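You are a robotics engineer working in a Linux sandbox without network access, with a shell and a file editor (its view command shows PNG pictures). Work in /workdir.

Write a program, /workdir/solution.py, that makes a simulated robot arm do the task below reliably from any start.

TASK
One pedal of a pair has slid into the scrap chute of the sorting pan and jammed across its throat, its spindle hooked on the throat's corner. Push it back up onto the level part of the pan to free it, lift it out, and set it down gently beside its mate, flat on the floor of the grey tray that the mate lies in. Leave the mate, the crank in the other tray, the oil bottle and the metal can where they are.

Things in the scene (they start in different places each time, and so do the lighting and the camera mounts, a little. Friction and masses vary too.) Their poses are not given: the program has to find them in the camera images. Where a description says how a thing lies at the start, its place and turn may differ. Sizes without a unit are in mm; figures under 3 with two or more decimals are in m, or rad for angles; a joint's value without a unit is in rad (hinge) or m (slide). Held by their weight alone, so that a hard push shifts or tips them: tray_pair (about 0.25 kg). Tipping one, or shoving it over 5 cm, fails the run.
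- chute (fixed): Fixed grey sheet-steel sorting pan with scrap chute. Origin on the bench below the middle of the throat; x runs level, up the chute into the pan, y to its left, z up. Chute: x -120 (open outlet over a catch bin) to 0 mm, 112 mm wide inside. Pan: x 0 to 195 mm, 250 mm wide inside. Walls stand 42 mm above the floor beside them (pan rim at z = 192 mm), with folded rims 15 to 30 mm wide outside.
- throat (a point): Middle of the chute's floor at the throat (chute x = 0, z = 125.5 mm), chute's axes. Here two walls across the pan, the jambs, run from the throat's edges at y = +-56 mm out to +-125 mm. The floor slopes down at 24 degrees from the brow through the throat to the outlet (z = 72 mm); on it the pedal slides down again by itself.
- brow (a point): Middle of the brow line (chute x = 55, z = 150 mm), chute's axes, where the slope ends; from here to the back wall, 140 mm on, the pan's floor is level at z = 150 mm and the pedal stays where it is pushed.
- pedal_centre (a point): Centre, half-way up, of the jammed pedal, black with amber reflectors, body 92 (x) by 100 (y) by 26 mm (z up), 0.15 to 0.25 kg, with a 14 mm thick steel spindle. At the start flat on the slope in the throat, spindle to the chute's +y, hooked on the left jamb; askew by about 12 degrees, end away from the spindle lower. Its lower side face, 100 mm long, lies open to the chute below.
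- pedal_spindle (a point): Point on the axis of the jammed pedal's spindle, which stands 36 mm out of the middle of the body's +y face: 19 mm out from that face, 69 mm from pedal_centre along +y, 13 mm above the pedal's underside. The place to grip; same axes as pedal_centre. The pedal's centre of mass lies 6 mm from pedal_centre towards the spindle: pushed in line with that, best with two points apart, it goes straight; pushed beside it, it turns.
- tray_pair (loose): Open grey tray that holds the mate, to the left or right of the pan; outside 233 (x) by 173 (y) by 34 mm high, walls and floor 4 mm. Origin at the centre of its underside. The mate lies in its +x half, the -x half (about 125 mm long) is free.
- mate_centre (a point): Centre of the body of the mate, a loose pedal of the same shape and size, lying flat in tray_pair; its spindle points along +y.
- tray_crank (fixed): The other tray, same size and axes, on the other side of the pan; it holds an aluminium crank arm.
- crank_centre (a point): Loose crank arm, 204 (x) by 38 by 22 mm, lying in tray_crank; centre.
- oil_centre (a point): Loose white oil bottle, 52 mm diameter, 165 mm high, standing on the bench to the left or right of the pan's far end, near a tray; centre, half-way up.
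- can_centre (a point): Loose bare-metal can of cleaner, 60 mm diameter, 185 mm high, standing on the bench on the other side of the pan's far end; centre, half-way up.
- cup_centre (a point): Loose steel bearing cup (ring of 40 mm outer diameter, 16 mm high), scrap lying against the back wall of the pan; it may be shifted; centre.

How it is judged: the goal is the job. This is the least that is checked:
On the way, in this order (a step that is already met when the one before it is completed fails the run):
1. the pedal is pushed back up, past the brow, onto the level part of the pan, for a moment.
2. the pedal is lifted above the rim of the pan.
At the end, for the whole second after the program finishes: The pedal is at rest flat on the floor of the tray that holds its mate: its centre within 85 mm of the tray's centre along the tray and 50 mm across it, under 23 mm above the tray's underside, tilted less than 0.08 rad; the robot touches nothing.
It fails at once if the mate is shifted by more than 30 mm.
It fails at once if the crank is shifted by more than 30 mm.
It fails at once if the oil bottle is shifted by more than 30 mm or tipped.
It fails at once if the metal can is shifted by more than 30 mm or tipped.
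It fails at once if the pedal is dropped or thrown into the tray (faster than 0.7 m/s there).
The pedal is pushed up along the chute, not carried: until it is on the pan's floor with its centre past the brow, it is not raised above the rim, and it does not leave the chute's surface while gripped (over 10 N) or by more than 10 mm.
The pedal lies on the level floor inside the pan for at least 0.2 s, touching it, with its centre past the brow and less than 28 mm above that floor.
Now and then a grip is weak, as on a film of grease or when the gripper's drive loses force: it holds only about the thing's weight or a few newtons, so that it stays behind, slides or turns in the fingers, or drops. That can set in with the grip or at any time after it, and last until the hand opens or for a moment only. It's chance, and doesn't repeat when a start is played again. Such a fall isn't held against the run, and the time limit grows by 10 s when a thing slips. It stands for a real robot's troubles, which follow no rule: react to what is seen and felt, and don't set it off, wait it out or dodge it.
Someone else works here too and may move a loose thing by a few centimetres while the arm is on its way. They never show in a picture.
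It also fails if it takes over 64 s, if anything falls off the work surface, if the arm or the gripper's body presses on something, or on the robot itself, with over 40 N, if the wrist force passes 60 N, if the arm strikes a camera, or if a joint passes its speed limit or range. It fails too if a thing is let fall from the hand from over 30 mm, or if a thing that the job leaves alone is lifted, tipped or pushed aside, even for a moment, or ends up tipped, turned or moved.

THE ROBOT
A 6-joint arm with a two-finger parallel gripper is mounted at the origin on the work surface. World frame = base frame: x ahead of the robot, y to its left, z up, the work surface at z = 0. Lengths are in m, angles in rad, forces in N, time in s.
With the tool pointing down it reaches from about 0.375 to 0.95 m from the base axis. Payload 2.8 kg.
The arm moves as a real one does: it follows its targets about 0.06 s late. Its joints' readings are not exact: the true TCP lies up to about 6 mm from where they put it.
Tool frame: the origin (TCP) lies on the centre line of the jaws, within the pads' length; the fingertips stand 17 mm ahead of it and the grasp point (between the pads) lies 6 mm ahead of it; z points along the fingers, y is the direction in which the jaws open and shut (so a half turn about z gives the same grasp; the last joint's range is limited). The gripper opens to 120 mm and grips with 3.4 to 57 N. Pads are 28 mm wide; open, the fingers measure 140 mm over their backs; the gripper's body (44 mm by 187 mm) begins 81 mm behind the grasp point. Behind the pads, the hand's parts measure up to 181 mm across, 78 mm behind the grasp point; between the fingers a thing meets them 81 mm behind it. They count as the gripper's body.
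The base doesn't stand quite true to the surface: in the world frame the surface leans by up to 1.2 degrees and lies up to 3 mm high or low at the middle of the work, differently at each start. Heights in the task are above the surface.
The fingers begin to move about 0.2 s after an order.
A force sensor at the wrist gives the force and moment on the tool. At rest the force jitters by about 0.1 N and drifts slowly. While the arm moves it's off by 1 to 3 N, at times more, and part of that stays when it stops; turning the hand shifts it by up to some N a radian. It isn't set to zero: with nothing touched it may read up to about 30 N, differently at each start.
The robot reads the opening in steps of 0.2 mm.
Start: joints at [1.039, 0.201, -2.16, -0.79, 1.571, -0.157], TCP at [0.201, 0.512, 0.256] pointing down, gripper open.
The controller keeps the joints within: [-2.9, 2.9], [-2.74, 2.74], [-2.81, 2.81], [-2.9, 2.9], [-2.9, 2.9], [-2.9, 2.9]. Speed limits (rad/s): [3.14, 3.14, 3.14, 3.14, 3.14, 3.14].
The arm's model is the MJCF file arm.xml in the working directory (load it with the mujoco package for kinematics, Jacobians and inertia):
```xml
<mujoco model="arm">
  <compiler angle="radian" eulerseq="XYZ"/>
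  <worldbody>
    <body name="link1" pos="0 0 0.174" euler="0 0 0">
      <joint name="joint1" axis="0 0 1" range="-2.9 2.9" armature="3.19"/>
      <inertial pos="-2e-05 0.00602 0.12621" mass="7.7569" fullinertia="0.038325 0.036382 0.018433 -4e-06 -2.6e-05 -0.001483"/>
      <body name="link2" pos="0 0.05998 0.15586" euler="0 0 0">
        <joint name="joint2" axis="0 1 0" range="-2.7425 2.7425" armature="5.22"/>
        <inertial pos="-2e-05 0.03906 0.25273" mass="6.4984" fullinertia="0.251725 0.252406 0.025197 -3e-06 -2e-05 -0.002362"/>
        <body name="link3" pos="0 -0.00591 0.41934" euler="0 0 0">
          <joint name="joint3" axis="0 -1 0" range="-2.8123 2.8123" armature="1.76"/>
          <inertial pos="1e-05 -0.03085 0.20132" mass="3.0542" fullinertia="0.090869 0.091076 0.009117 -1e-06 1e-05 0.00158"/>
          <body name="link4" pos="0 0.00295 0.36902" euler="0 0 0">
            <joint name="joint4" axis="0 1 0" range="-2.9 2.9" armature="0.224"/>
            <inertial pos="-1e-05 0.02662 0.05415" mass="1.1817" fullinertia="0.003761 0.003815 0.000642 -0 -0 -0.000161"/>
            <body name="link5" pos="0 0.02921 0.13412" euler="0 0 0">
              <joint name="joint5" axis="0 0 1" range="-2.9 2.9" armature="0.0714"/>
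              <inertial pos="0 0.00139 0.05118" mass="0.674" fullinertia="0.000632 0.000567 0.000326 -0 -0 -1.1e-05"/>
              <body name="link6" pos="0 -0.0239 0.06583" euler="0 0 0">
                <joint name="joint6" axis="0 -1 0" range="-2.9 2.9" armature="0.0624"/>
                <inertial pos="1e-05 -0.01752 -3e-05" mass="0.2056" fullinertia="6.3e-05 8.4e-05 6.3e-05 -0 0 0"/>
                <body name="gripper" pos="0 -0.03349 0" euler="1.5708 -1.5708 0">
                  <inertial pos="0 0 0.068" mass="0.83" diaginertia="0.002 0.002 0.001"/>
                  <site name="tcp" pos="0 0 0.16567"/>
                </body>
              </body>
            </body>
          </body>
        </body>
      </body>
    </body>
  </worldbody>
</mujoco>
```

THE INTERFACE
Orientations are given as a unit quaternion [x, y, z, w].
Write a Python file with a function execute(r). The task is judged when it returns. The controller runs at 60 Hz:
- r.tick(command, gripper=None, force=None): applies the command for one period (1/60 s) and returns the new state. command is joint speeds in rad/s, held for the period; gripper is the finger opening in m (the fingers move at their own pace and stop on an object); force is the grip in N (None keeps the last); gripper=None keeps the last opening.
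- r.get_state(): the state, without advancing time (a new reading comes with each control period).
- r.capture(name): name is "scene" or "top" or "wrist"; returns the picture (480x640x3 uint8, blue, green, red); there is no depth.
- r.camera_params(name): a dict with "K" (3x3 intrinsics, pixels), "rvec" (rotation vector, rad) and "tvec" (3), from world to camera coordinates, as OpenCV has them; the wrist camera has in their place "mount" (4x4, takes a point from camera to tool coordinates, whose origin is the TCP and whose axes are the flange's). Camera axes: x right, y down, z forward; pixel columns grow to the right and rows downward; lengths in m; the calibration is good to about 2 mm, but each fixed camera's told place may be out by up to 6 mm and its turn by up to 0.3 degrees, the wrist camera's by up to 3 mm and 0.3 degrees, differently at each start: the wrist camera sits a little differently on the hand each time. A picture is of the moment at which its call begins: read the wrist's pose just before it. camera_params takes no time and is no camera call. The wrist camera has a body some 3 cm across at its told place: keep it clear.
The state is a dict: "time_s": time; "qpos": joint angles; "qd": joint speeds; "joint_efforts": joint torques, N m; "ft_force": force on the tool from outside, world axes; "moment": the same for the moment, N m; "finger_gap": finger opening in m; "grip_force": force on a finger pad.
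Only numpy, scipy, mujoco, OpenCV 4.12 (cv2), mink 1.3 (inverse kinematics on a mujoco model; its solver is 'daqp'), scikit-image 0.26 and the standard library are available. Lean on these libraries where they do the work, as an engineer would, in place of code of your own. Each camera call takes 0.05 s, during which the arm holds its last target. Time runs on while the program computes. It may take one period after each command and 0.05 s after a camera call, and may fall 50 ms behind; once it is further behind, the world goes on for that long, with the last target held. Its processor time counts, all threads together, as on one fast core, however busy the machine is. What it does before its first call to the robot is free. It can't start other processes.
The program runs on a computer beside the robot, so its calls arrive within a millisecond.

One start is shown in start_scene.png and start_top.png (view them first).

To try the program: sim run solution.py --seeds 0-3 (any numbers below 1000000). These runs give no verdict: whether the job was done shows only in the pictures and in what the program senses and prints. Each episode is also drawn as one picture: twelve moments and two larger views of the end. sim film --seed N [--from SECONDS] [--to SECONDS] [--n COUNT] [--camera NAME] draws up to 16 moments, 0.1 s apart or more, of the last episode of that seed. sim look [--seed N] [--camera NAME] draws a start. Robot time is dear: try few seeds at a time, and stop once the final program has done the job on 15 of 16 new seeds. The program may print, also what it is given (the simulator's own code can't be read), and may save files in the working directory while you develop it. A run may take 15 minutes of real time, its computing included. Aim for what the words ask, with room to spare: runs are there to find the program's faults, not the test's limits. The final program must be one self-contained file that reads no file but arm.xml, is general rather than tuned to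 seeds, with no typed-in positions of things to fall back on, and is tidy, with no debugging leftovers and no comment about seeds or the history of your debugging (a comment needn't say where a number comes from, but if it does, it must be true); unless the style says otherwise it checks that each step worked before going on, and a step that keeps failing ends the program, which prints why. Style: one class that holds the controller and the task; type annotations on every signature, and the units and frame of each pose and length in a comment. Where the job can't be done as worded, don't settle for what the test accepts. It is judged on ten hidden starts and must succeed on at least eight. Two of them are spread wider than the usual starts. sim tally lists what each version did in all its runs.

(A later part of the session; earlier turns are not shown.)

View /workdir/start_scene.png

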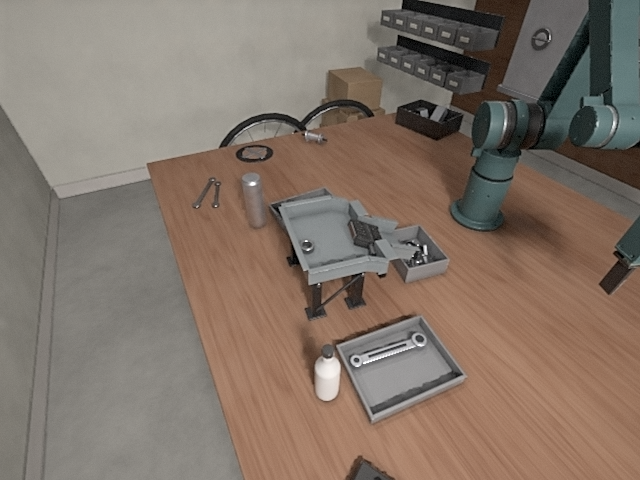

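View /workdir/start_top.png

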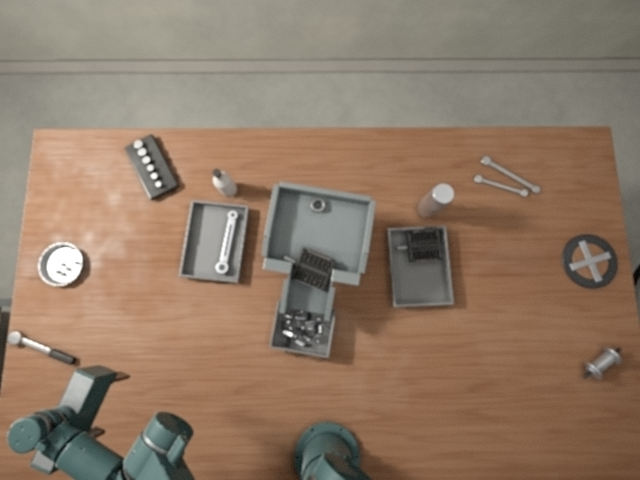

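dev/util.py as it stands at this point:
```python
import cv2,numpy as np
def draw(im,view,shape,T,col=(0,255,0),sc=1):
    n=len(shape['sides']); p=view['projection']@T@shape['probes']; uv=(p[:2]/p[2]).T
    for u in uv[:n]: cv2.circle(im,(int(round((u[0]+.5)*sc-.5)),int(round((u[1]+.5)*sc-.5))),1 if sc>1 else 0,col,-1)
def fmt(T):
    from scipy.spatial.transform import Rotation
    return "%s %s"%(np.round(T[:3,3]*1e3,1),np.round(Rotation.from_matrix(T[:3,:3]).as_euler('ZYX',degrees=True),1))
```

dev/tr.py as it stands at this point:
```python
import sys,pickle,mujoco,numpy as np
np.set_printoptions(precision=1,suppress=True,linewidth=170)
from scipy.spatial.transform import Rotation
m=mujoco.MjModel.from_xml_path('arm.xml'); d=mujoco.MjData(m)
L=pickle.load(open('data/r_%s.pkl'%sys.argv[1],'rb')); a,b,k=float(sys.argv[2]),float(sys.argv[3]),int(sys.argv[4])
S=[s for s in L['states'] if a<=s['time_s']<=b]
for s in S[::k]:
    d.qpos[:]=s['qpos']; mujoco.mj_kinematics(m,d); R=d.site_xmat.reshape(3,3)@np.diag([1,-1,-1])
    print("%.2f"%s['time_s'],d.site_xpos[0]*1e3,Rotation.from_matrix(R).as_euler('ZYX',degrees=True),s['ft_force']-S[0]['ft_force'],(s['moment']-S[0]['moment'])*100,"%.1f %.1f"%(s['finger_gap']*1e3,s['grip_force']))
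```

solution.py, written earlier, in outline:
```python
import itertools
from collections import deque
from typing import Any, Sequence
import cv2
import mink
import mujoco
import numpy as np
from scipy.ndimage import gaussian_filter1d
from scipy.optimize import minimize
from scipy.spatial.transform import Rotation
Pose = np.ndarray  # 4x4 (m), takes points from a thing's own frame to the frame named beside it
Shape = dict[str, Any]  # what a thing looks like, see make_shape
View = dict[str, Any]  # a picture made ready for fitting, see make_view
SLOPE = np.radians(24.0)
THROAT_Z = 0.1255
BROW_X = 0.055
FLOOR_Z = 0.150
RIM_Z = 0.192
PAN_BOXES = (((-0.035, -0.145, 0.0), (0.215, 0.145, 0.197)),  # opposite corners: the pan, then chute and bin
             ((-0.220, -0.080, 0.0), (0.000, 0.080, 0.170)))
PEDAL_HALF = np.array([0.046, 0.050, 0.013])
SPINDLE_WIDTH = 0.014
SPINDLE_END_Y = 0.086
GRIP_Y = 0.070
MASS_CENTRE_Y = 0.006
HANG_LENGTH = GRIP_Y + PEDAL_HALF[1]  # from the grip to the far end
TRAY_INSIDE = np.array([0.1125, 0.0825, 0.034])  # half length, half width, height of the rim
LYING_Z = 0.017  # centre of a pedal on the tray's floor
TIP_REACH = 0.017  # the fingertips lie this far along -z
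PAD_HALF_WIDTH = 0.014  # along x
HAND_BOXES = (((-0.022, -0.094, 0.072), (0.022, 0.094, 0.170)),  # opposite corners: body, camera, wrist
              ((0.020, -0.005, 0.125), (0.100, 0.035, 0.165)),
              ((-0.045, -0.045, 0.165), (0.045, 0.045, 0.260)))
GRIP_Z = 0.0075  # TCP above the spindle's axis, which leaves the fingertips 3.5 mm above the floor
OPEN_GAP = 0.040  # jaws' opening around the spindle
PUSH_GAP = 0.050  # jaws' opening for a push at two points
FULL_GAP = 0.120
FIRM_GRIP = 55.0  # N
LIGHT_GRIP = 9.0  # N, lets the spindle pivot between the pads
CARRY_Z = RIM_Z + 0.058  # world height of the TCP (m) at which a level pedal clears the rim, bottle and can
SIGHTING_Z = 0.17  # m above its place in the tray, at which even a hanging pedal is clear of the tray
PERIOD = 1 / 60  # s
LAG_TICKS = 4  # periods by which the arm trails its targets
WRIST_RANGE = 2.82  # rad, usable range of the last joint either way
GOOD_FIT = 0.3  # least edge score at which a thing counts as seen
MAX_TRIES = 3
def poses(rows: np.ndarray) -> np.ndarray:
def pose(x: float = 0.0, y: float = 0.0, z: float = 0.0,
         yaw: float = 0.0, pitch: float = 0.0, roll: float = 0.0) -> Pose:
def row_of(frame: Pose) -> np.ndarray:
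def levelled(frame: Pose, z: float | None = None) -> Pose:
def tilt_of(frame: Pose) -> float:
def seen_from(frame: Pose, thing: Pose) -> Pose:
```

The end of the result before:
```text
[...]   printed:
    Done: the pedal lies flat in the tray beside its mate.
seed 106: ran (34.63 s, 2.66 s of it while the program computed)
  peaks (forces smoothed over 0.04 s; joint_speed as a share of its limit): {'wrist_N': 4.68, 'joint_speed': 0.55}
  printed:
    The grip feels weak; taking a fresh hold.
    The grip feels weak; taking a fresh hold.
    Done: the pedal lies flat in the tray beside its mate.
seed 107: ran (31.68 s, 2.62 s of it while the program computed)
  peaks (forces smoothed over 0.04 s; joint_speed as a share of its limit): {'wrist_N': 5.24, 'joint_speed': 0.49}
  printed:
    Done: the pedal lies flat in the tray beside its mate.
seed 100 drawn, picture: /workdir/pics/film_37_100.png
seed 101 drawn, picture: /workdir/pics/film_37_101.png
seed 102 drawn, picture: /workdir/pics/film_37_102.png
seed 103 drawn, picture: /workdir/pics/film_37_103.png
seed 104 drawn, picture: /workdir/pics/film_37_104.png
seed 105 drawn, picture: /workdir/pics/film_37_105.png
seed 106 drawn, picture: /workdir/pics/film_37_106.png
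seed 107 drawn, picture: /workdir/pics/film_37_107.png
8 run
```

```bash
cd /workdir; sim run solution.py --seeds 108-115 | grep -v drawn; python - <<'E'
import cv2,glob,numpy as np
for name,rg in(('a',range(100,108)),('b',range(108,116))):
    t=[]
    for s in rg:
        im=cv2.imread(sorted(glob.glob(f'pics/film_*_{s}.png'))[-1])
        w=cv2.resize(im[675:,:600],(400,300)); first=cv2.resize(im[50:215,60:280],(400,300)); last=cv2.resize(im[500:665,960:1180],(400,300))
        c=np.hstack([first,last,w]); cv2.putText(c,str(s),(5,25),0,.8,(0,255,255),2); t.append(cv2.resize(c,None,fx=.82,fy=.82))
    cv2.imwrite(f'pics/{name}.png',np.vstack([np.hstack(t[i:i+2]) for i in range(0,8,2)]))
E
```

View /workdir/pics/a.png

View /workdir/pics/b.png

```text
seed 108: ran (31.96 s, 2.76 s of it while the program computed)
  peaks (forces smoothed over 0.04 s; joint_speed as a share of its limit): {'wrist_N': 5.8, 'joint_speed': 0.57}
  printed:
    Done: the pedal lies flat in the tray beside its mate.
seed 109: ran (39.59 s, 2.96 s of it while the program computed)
  peaks (forces smoothed over 0.04 s; joint_speed as a share of its limit): {'wrist_N': 8.11, 'joint_speed': 0.52}
  printed:
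    The grip did not hold; looking again.
    Done: the pedal lies flat in the tray beside its mate.
seed 110: ran (30.54 s, 2.84 s of it while the program computed)
  peaks (forces smoothed over 0.04 s; joint_speed as a share of its limit): {'wrist_N': 4.91, 'joint_speed': 0.62}
  printed:
    Done: the pedal lies flat in the tray beside its mate.
seed 111: ran (32.17 s, 2.75 s of it while the program computed)
  peaks (forces smoothed over 0.04 s; joint_speed as a share of its limit): {'wrist_N': 5.37, 'joint_speed': 0.53}
  printed:
    Done: the pedal lies flat in the tray beside its mate.
seed 112: ran (33.89 s, 2.66 s of it while the program computed)
  peaks (forces smoothed over 0.04 s; joint_speed as a share of its limit): {'wrist_N': 5.96, 'joint_speed': 0.59}
  printed:
    The grip feels weak; taking a fresh hold.
    Done: the pedal lies flat in the tray beside its mate.
seed 113: ran (32.21 s, 2.59 s of it while the program computed)
  peaks (forces smoothed over 0.04 s; joint_speed as a share of its limit): {'wrist_N': 5.13, 'joint_speed': 0.53}
  printed:
    Done: the pedal lies flat in the tray beside its mate.
seed 114: ran (30.88 s, 2.72 s of it while the program computed)
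  peaks (forces smoothed over 0.04 s; joint_speed as a share of its limit): {'wrist_N': 5.47, 'joint_speed': 0.54}
  printed:
    Done: the pedal lies flat in the tray beside its mate.
seed 115: ran (32.93 s, 2.8 s of it while the program computed)
  peaks (forces smoothed over 0.04 s; joint_speed as a share of its limit): {'wrist_N': 5.62, 'joint_speed': 0.49}
  printed:
    Done: the pedal lies flat in the tray beside its mate.
8 run
```

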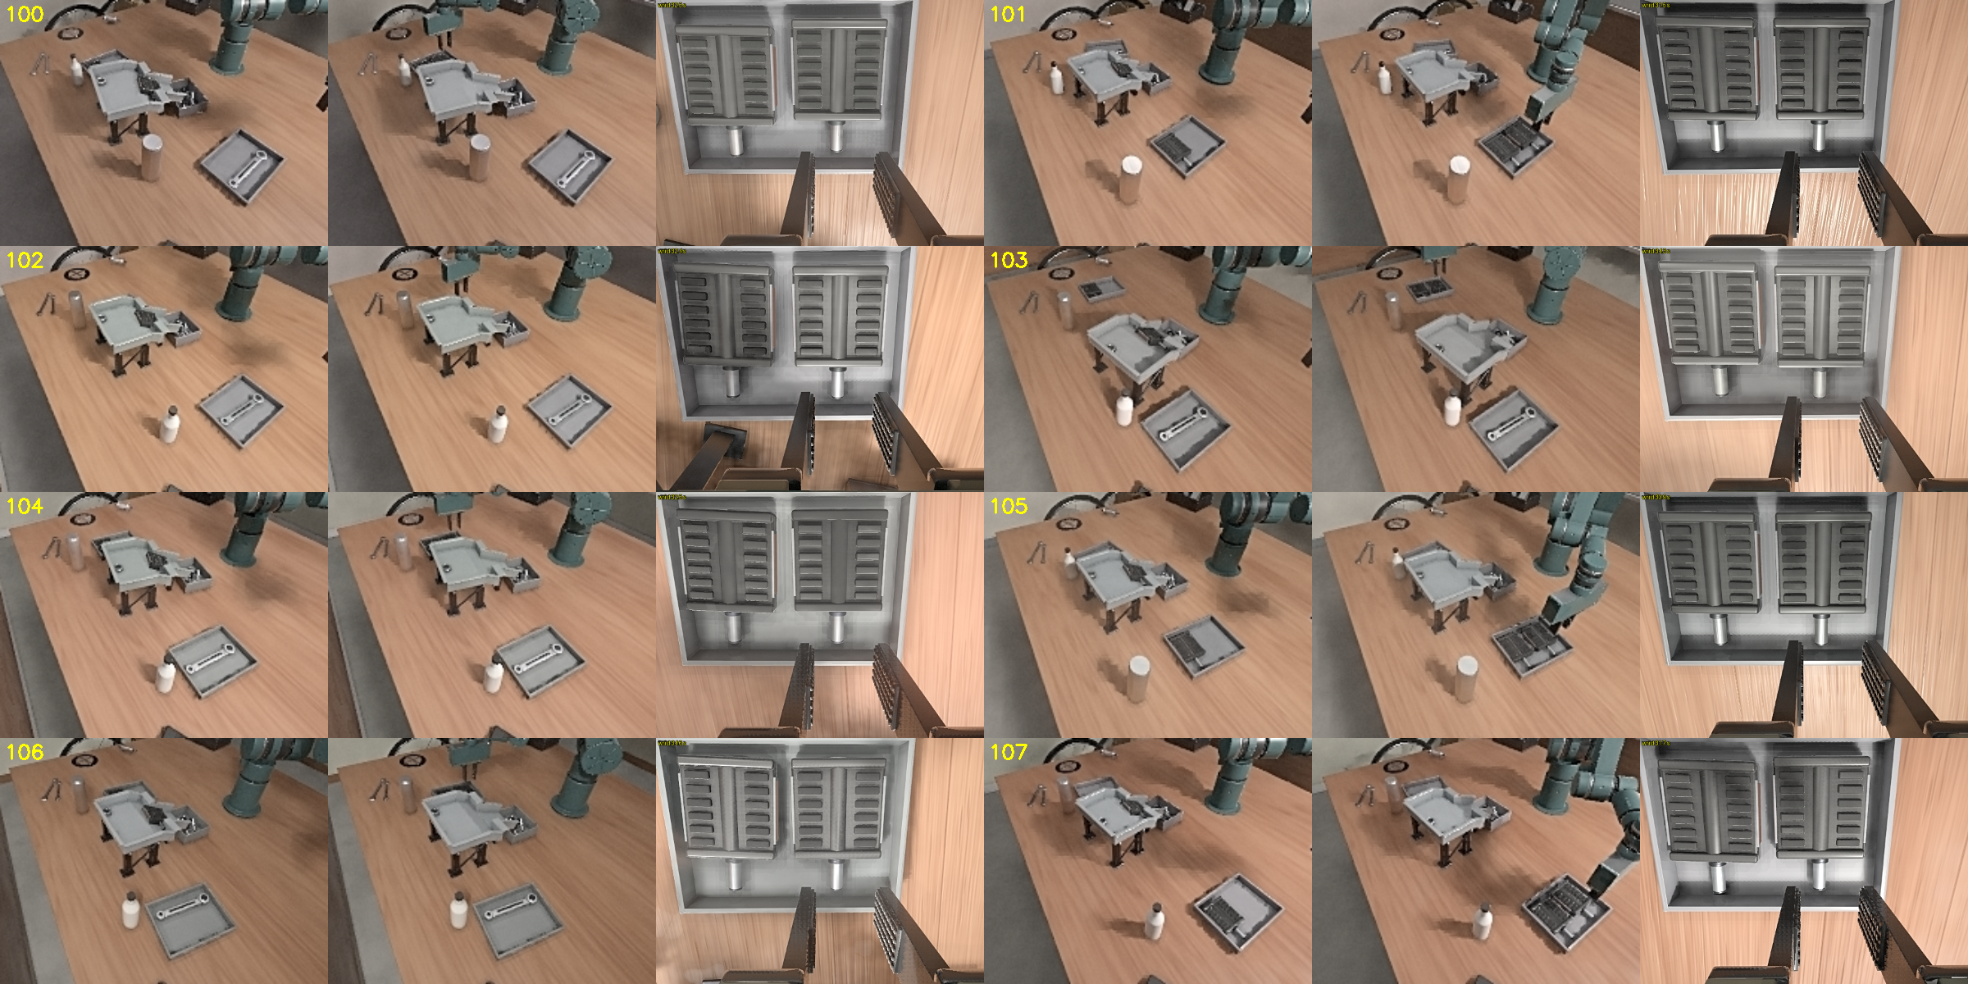

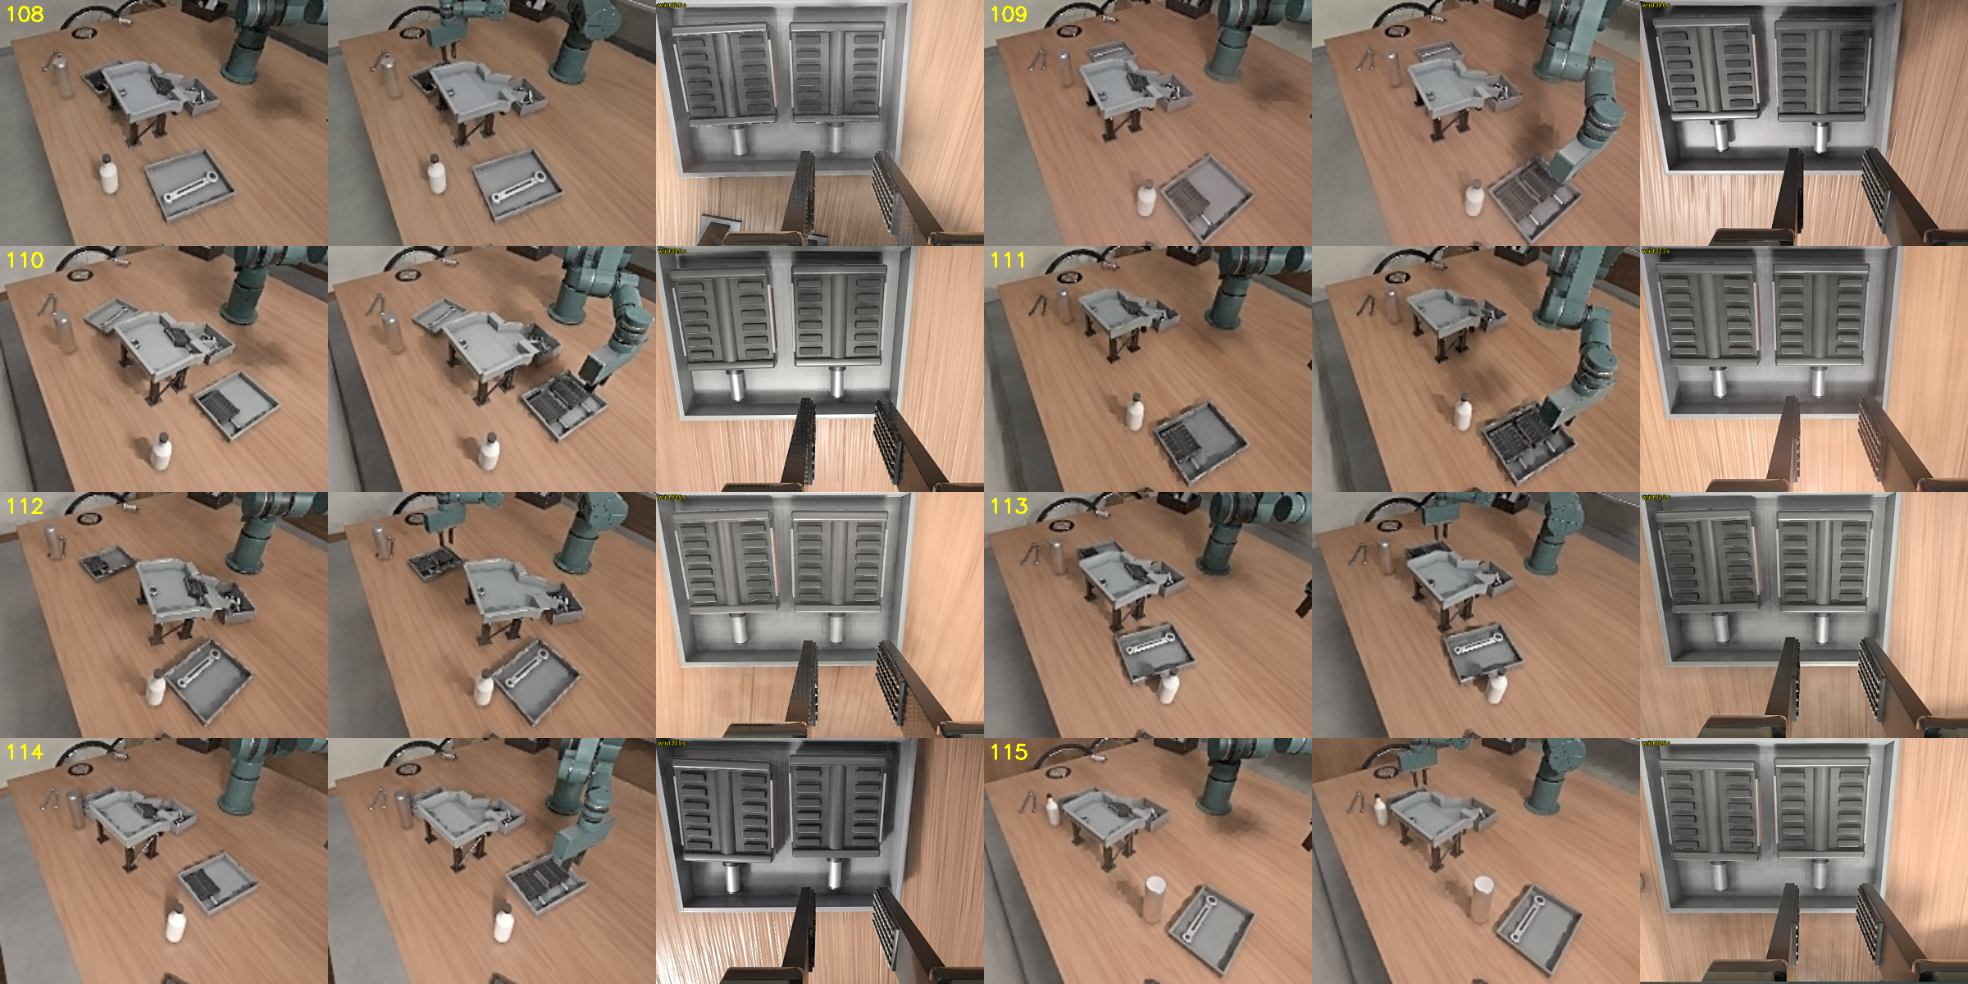

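```bash
cd /workdir; sim film --seed 110 --from 8.5 --to 12.5 --n 12 --camera wrist | tee /tmp/o; cp $(awk '{print $2}' /tmp/o) pics/a.png; sim tally | tail -20; python -m pyflakes solution.py 2>&1 | head -3; grep -nE "seed|debug|open\(" solution.py
```

View /workdir/pics/a.png

```text
picture: /workdir/pics/part_6_110.png
version 1, dev/probe0.py: 1 runs, on seeds 0; peak wrist force 0 N, highest fall 0 mm, largest shift of a thing to be left alone 0 mm
version 2, dev/probe1.py: 3 runs, on seeds 0-2; peak wrist force 2 N, highest fall 0 mm, largest shift of a thing to be left alone 0 mm
version 3, dev/run.py: 2 runs, on seeds 0-1; peak wrist force 29 N, highest fall 1 mm, largest shift of a thing to be left alone 13 mm
version 4, dev/run.py: 4 runs, on seeds 2-5; peak wrist force 12 N, highest fall 2 mm, largest shift of a thing to be left alone 2 mm
version 5, dev/run.py: 4 runs, on seeds 6-9; peak wrist force 34 N, highest fall 3 mm, largest shift of a thing to be left alone 1 mm
version 6, dev/run.py: 4 runs, on seeds 10-13; peak wrist force 34 N, highest fall 159 mm, largest shift of a thing to be left alone 7 mm
version 7, dev/run.py: 4 runs, on seeds 14-17; peak wrist force 24 N, highest fall 2 mm, largest shift of a thing to be left alone 2 mm
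version 8, dev/run.py: 3 runs, on seeds 17-19; peak wrist force 26 N, highest fall 1 mm, largest shift of a thing to be left alone 2 mm
version 9, dev/run.py: 2 runs, on seeds 17-18; peak wrist force 9 N, highest fall 1 mm, largest shift of a thing to be left alone 0 mm
version 10, dev/run.py: 2 runs, on seeds 20-21; peak wrist force 11 N, highest fall 144 mm, largest shift of a thing to be left alone 0 mm
version 11, solution.py as it stands: 16 runs, on seeds 100-115; peak wrist force 8 N, highest fall 2 mm, largest shift of a thing to be left alone 4 mm
```

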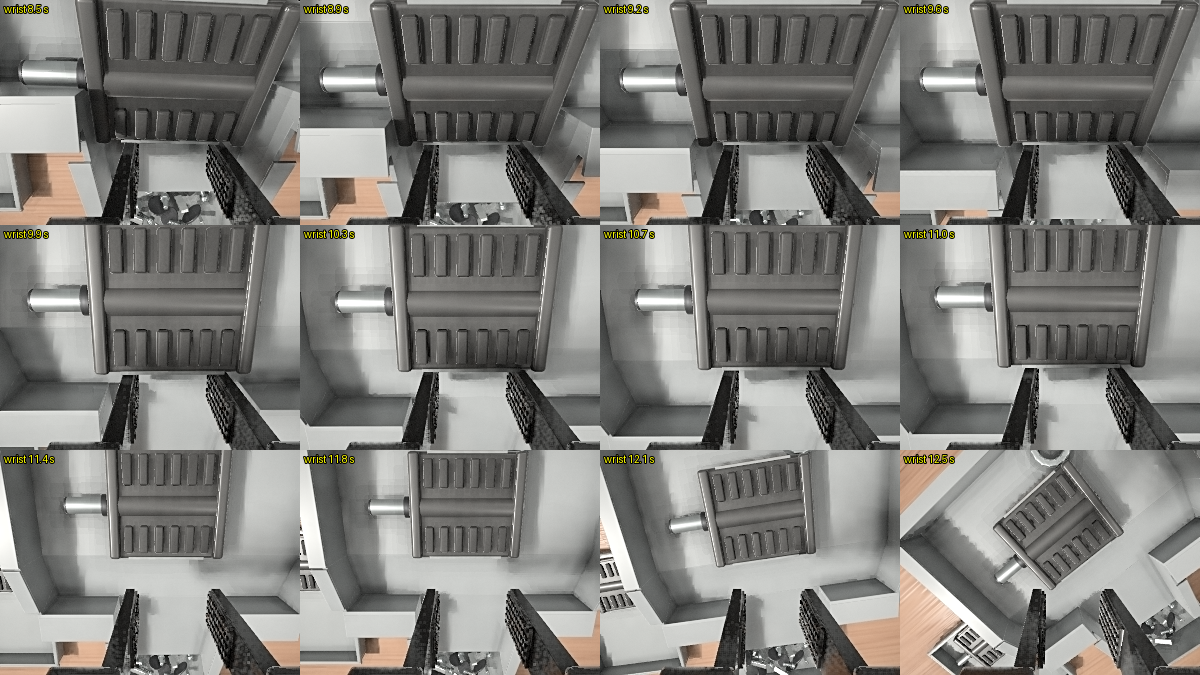

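```bash
cd /workdir; sim tally solution.py; cat > dev/t6.py <<'E'
import sys,pickle,glob,os; sys.path[:0]=['dev','.']
from solution import *; from util import *
np.set_printoptions(suppress=True)
for f in sorted(glob.glob('data/r_*.pkl'),key=os.path.getmtime):
    L=pickle.load(open(f,'rb')); m=[q for q in L['fits'] if q[1]=='pedal' and q[4].get('least_seen')]
    if not m: continue
    v=make_view(*L['views'][-1][:3]); T,s=fit(v,PEDAL,m[-1][5],(.005,.005,.05),.003)
    print(f,fmt(seen_from(m[-1][5],T)),round(s,2))
E
python dev/t6.py; python dev/tr.py 17968 37.6 39.8 4
```

```text
version 1, dev/probe0.py: 1 runs, on seeds 0; peak wrist force 0 N, highest fall 0 mm, largest shift of a thing to be left alone 0 mm
version 2, dev/probe1.py: 3 runs, on seeds 0-2; peak wrist force 2 N, highest fall 0 mm, largest shift of a thing to be left alone 0 mm
version 3, dev/run.py: 2 runs, on seeds 0-1; peak wrist force 29 N, highest fall 1 mm, largest shift of a thing to be left alone 13 mm
version 4, dev/run.py: 4 runs, on seeds 2-5; peak wrist force 12 N, highest fall 2 mm, largest shift of a thing to be left alone 2 mm
version 5, dev/run.py: 4 runs, on seeds 6-9; peak wrist force 34 N, highest fall 3 mm, largest shift of a thing to be left alone 1 mm
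version 6, dev/run.py: 4 runs, on seeds 10-13; peak wrist force 34 N, highest fall 159 mm, largest shift of a thing to be left alone 7 mm
version 7, dev/run.py: 4 runs, on seeds 14-17; peak wrist force 24 N, highest fall 2 mm, largest shift of a thing to be left alone 2 mm
version 8, dev/run.py: 3 runs, on seeds 17-19; peak wrist force 26 N, highest fall 1 mm, largest shift of a thing to be left alone 2 mm
version 9, dev/run.py: 2 runs, on seeds 17-18; peak wrist force 9 N, highest fall 1 mm, largest shift of a thing to be left alone 0 mm
version 10, dev/run.py: 2 runs, on seeds 20-21; peak wrist force 11 N, highest fall 144 mm, largest shift of a thing to be left alone 0 mm
version 11, solution.py as it stands: 16 runs, on seeds 100-115; peak wrist force 8 N, highest fall 2 mm, largest shift of a thing to be left alone 4 mm
data/r_04840.pkl [0.3 1.1 0. ] [-0.  0.  0.] 0.57
data/r_80066.pkl [ 0.   0.4 -0. ] [0.6 0.  0. ] 0.57
data/r_53092.pkl [ 0.3  0.3 -0. ] [0.6 0.  0. ] 0.55
data/r_62748.pkl [0.1 1.3 0. ] [-0.2  0.  -0. ] 0.56
data/r_91364.pkl [ 0.  -0.3 -0. ] [-0.2  0.   0. ] 0.6
data/r_28236.pkl [0.2 0.1 0. ] [0.2 0.  0. ] 0.55
data/r_50537.pkl [ 0.3 -1.1 -0. ] [0.1 0.  0. ] 0.54
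data/r_31163.pkl [-0.1  0.1 -0. ] [-0.1  0.   0. ] 0.59
data/r_49932.pkl [ 0.1 -0.5  0. ] [-0.2  0.   0. ] 0.56
data/r_53959.pkl [-0.2 -0.1  0. ] [0.1 0.  0. ] 0.57
data/r_36700.pkl [ 0.2 -0.3 -0. ] [-0.5  0.   0. ] 0.56
data/r_83723.pkl [ 0.1 -0.5 -0. ] [-0.8  0.   0. ] 0.52
data/r_58076.pkl [ 0.3 -0.2  0. ] [-0.2  0.   0. ] 0.56
data/r_61677.pkl [-0.   0.3  0. ] [-0.1  0.   0. ] 0.59
data/r_83855.pkl [0.4 0.2 0. ] [0.2 0.  0. ] 0.56
data/r_36815.pkl [ 0.   0.3 -0. ] [-1.  0.  0.] 0.54
data/r_76260.pkl [ 0.2 -0.   0. ] [-0.  0.  0.] 0.57
data/r_17968.pkl [ 0.2  0.3 -0. ] [0.1 0.  0. ] 0.54
37.60 [519.2 325.6  32.9] [-97.4  -0.1   0.9] [0. 0. 0.] [0. 0. 0.] 13.1 55.0
37.67 [519.2 325.6  31.5] [-97.4  -0.1   0.9] [0.5 0.1 0.1] [-0.2 -0.6  0.5] 13.1 55.0
37.73 [519.1 325.8  30.3] [-97.4  -0.1   0.8] [-0.2  1.   1.2] [ 3.  -1.1 -0. ] 13.1 55.0
37.80 [519.1 325.9  29.3] [-97.4  -0.    0.8] [-0.2  0.6  1. ] [ 0.8 -0.3  0.5] 13.1 55.0
37.87 [519.2 325.9  28.3] [-97.4  -0.    0.8] [-0.3  0.7  0.7] [ 0.9 -1.7  0.5] 13.1 55.0
37.93 [519.2 326.   27.3] [-97.4  -0.    0.8] [-0.5  0.9  0.7] [ 1.  -0.9  0.3] 13.1 55.0
38.00 [519.2 326.   26.3] [-97.4  -0.    0.8] [-0.3  0.3  1.4] [-0.7 -1.3  0.2] 13.1 55.0
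38.07 [519.2 326.   25.4] [-97.4  -0.    0.8] [-0.5  0.9  1.3] [-5.7  2.5 -1.4] 13.1 55.0
38.13 [519.4 326.   24.6] [-97.4  -0.    0.9] [-0.3  1.   2.9] [-15.   13.2  -3.8] 13.1 55.0
38.20 [519.8 326.1  24.2] [-97.4  -0.    1. ] [-2.3  0.4  7.9] [-39.2  47.4  -7.3] 13.1 55.0
38.27 [520.  326.2  24.2] [-97.3   0.    1. ] [0.1 0.8 4.8] [-14.6   8.2  -3. ] 13.1 55.0
38.33 [520.  326.2  24.2] [-97.3   0.    1. ] [-0.4  0.8  5.3] [-22.6  14.5  -4. ] 13.1 55.0
38.40 [520.  326.2  24.2] [-97.3   0.    1. ] [-0.5  0.3  5.6] [-31.3  15.5  -4. ] 13.1 55.0
38.47 [520.  326.2  24.2] [-97.3   0.    1. ] [-0.8  0.3  5.7] [-33.4  12.9  -4.8] 13.1 55.0
38.53 [520.  326.3  24.2] [-97.3   0.    0.9] [0.6 0.9 5.1] [-26.8  -2.3  -2.4] 13.1 55.0
38.60 [519.3 326.3  24.1] [-97.3   0.    0.8] [0.1 0.7 2.7] [-10.4   3.1  -0.7] 16.3 0.0
38.67 [519.1 326.4  24.5] [-97.3  -0.    0.7] [0.1 0.5 2.8] [-15.1   0.4   0. ] 30.4 0.0
38.73 [519.5 327.   25.5] [-97.3   0.    0.8] [-0.8  0.8  3.2] [-11.8   0.1   0.3] 37.7 0.0
38.80 [519.6 327.1  25.9] [-97.3   0.1   0.9] [-0.7  0.8  3. ] [-13.8   1.1   0.8] 39.4 0.0
38.87 [519.7 327.1  26.1] [-97.3   0.1   0.9] [-0.4  0.5  3.1] [-12.4  -1.7   0.3] 39.8 0.0
38.93 [518.9 326.8  25.7] [-97.3   0.    0.8] [-0.1  0.2  3.1] [-15.    1.2   1. ] 40.0 0.0
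39.00 [518.2 326.5  25.3] [-97.3  -0.    0.7] [-0.8  0.2  2.9] [-14.5   1.2   1. ] 40.0 0.0
39.07 [518.2 326.5  25.3] [-97.3  -0.    0.7] [-0.3  0.3  2.9] [-13.2   0.2   1.2] 40.0 0.0
39.13 [518.2 326.5  25.3] [-97.3  -0.    0.7] [-0.8  0.3  3. ] [-13.7   1.3  -0.2] 40.0 0.0
39.20 [518.  326.1  25.7] [-97.3  -0.1   0.7] [-0.2  0.3  2.5] [-13.8  -1.2   0.5] 40.0 0.0
39.27 [517.3 325.7  28.6] [-97.3  -0.2   0.6] [-0.9 -0.5  2.1] [-14.    1.8   1.9] 40.0 0.0
39.33 [517.4 325.7  35.8] [-97.3  -0.2   0.6] [-0.7 -0.5  1.4] [-14.8   3.7  -0.2] 40.0 0.0
39.40 [518.6 326.3  46.5] [-97.3  -0.1   0.9] [0.5 0.2 2.9] [-14.3  -0.6   0.7] 40.0 0.0
39.47 [519.6 326.7  57.5] [-97.3   0.1   1. ] [0.4 0.3 4.2] [-13.5   0.2  -0.4] 40.0 0.0
39.53 [520.2 327.   66.6] [-97.3   0.1   1.1] [0.3 0.7 4.6] [-14.6   0.8   0. ] 40.0 0.0
39.60 [520.4 327.2  72.1] [-97.3   0.2   1.2] [-0.2  0.8  4.2] [-13.5  -0.9   0.7] 40.0 0.0
39.67 [519.8 326.8  72.9] [-97.3   0.1   1.1] [-0.7  0.3  3.8] [-13.7   0.7  -0. ] 40.0 0.0
39.73 [518.5 326.2  71.6] [-97.3  -0.1   0.8] [-0.5  0.5  2.1] [-13.2   3.2  -0.8] 40.0 0.0
39.80 [518.8 326.4  72. ] [-97.3  -0.    0.9] [0.2 1.  2.8] [-12.3   0.5  -0.6] 40.0 0.0
```

```bash
cd /workdir; for s in $(seq 100 115); do p=$(sim film --seed $s --from 0 --to 60 --n 2 --camera top | awk '{print $2}'); cp $p data/top_$s.png; done; python - <<'E'
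import cv2,numpy as np
t=[]
for s in range(100,116):
    im=cv2.imread(f'data/top_{s}.png'); 
    if s==100: print(im.shape)
    h,w=im.shape[:2]; W=int(round(h*4/3)) if w/h>2 else w//2
    a,b=im[:,:W],im[:,W:2*W]
    g=lambda x:cv2.cvtColor(x,6)
    c=np.dstack([g(a),g(a),g(b)])[int(h*.3):int(h*.78),int(W*.2):int(W*.82)]
    c=cv2.resize(c,(490,285),interpolation=cv2.INTER_CUBIC); cv2.putText(c,str(s),(5,20),0,.7,(0,255,255),2); t.append(c)
cv2.imwrite('pics/a.png',np.vstack([np.hstack(t[i:i+4]) for i in range(0,16,4)]))
E
```

View /workdir/pics/a.png

```text
(450, 1200, 3)
```

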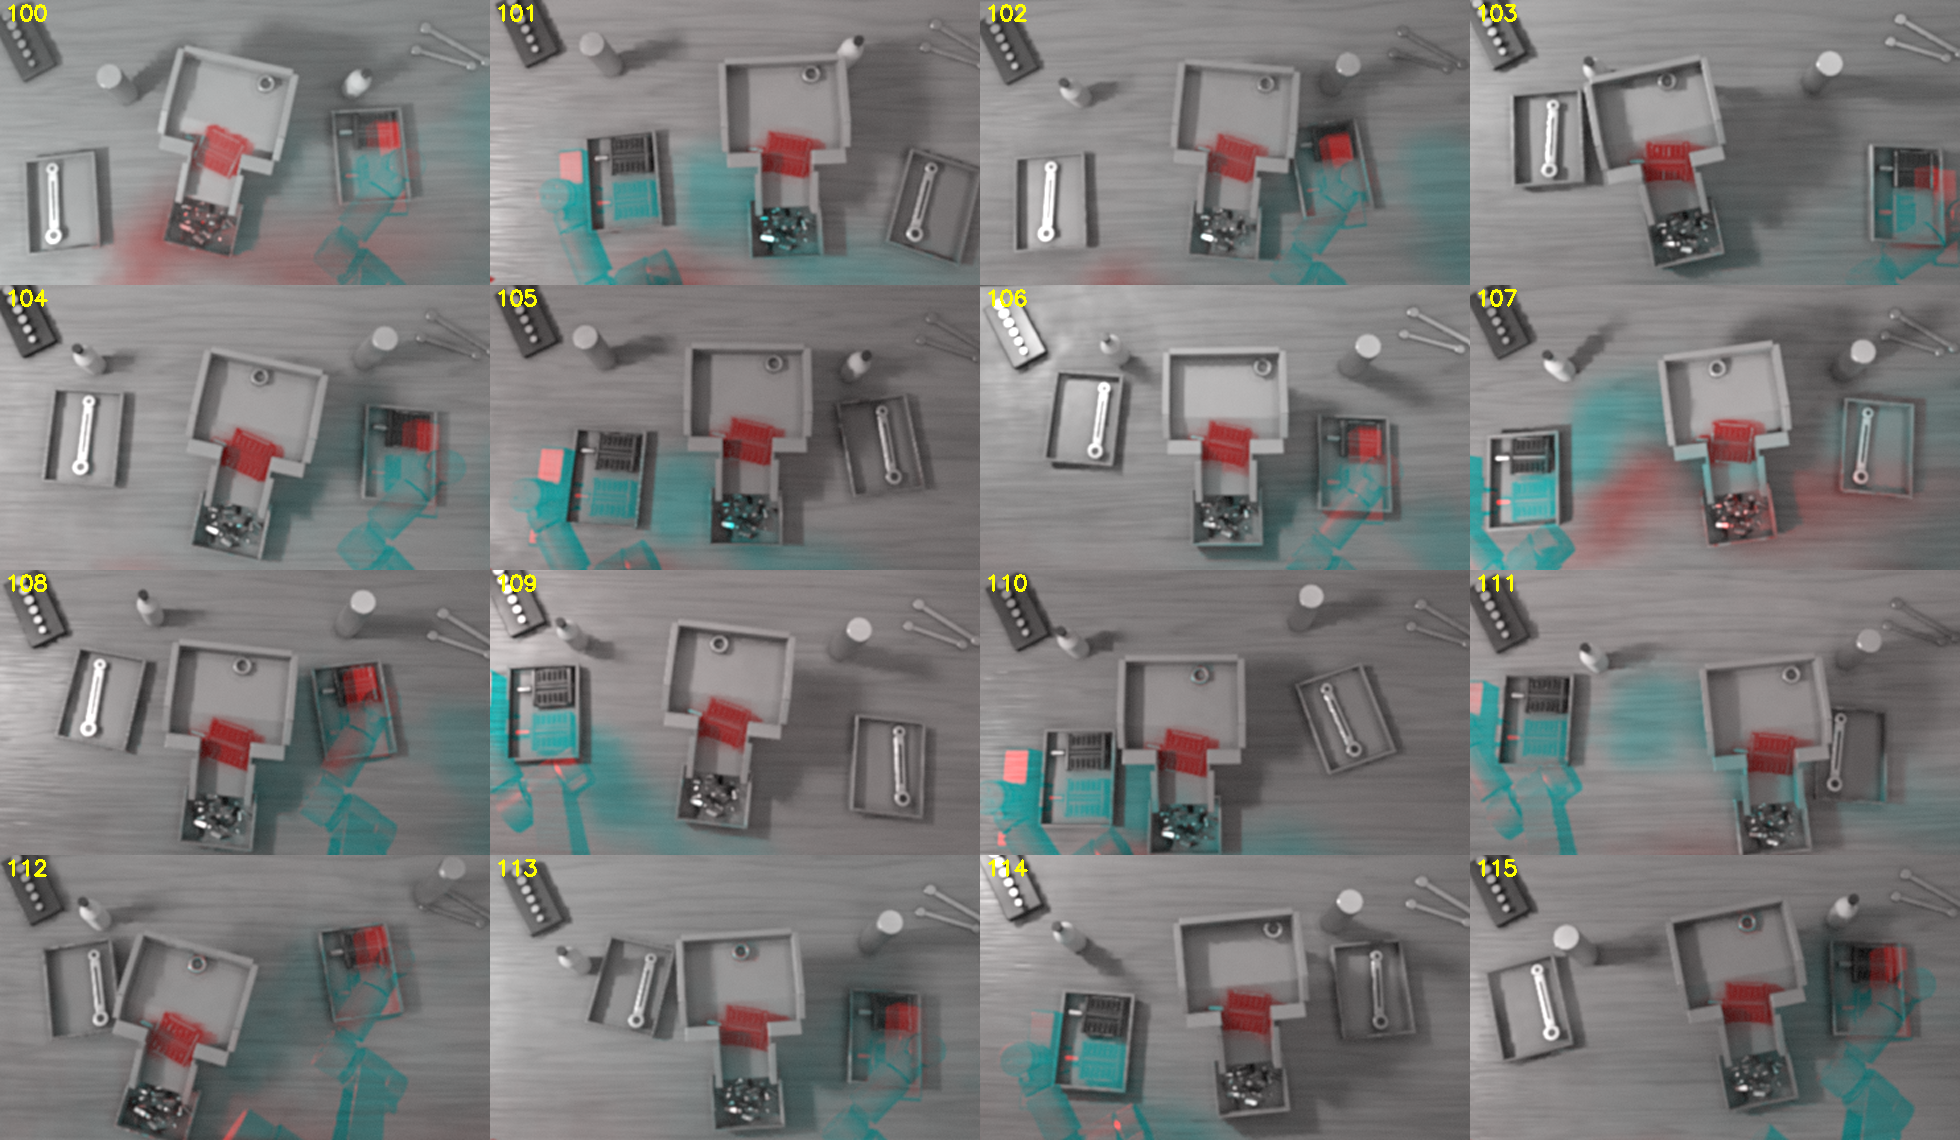

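```bash
cd /workdir; python - <<'E'
import cv2,numpy as np
from skimage.registration import phase_cross_correlation as pc
cup=[(267,83),(812,73),(1266,82),(1667,80),(260,377),(774,363),(1262,367),(1718,368),(242,666),(719,644),(1200,675),(1790,675),(196,963),(741,951),(1273,928),(1746,922)]
sp=[(346,131),(602,158),(1310,146),(1880,168),(378,431),(586,450),(1336,440),(1502,457),(330,692),(525,688),(1060,751),(1520,697),(338,956),(862,1014),(1075,1012),(1847,965)]
for i,s in enumerate(range(100,116)):
    im=cv2.cvtColor(cv2.imread(f'data/top_{s}.png'),6).astype('f4'); a,b=im[:,:600],im[:,600:]; o=[]
    for (u,v) in (cup[i],sp[i]):
        x=int(120+(u%490)*372/490); y=int(135+(v%285)*216/285); r=7
        A,B=a[y-r:y+r+1,x-r:x+r+1],b[y-r:y+r+1,x-r:x+r+1]
        try: W=cv2.findTransformECC(A,B,np.eye(2,3,dtype='f4'),cv2.MOTION_TRANSLATION,(3,50,1e-4),None,1)[1]; o.append(np.hypot(*W[:,2])*3.2)
        except cv2.error: o.append(np.nan)
    print(s,'cup %.1f mm, mate spindle %.1f mm'%tuple(o))
E
```

```text
100 cup 0.0 mm, mate spindle 0.5 mm
101 cup 0.0 mm, mate spindle 0.1 mm
102 cup 0.0 mm, mate spindle 3.9 mm
103 cup 0.1 mm, mate spindle 0.1 mm
104 cup 0.0 mm, mate spindle 0.3 mm
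105 cup 0.0 mm, mate spindle 0.2 mm
106 cup 0.1 mm, mate spindle 0.8 mm
107 cup 0.0 mm, mate spindle 0.0 mm
108 cup 0.0 mm, mate spindle 0.3 mm
109 cup 0.1 mm, mate spindle 0.2 mm
110 cup 1.4 mm, mate spindle 0.0 mm
111 cup 0.0 mm, mate spindle 0.1 mm
112 cup 1.8 mm, mate spindle 0.4 mm
113 cup 2.9 mm, mate spindle 0.3 mm
114 cup 0.0 mm, mate spindle 0.1 mm
115 cup 3.9 mm, mate spindle 0.6 mm
```

```bash
cd /workdir; python - <<'E'
import cv2,numpy as np
im=cv2.imread('data/top_102.png'); a,b=im[:,:600],im[:,600:]
c=[cv2.convertScaleAbs(cv2.resize(x[215:305,345:435],None,fx=8,fy=8,interpolation=cv2.INTER_CUBIC),alpha=1.8) for x in (a,b)]
for x in c:
    for k in range(0,720,80):
        for j in range(0,720,80): cv2.circle(x,(k,j),2,(0,255,255),-1)
cv2.imwrite('pics/a.png',np.hstack(c))
E
```

View /workdir/pics/a.png

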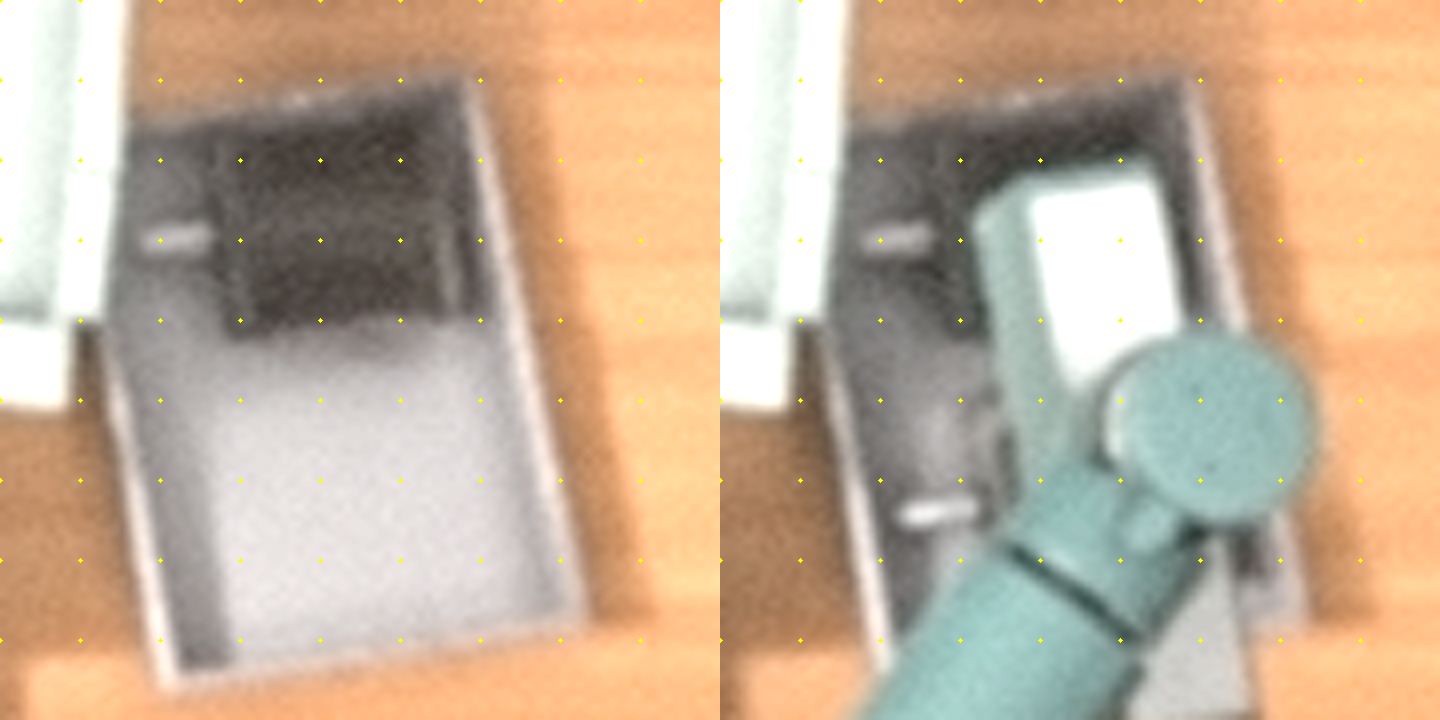

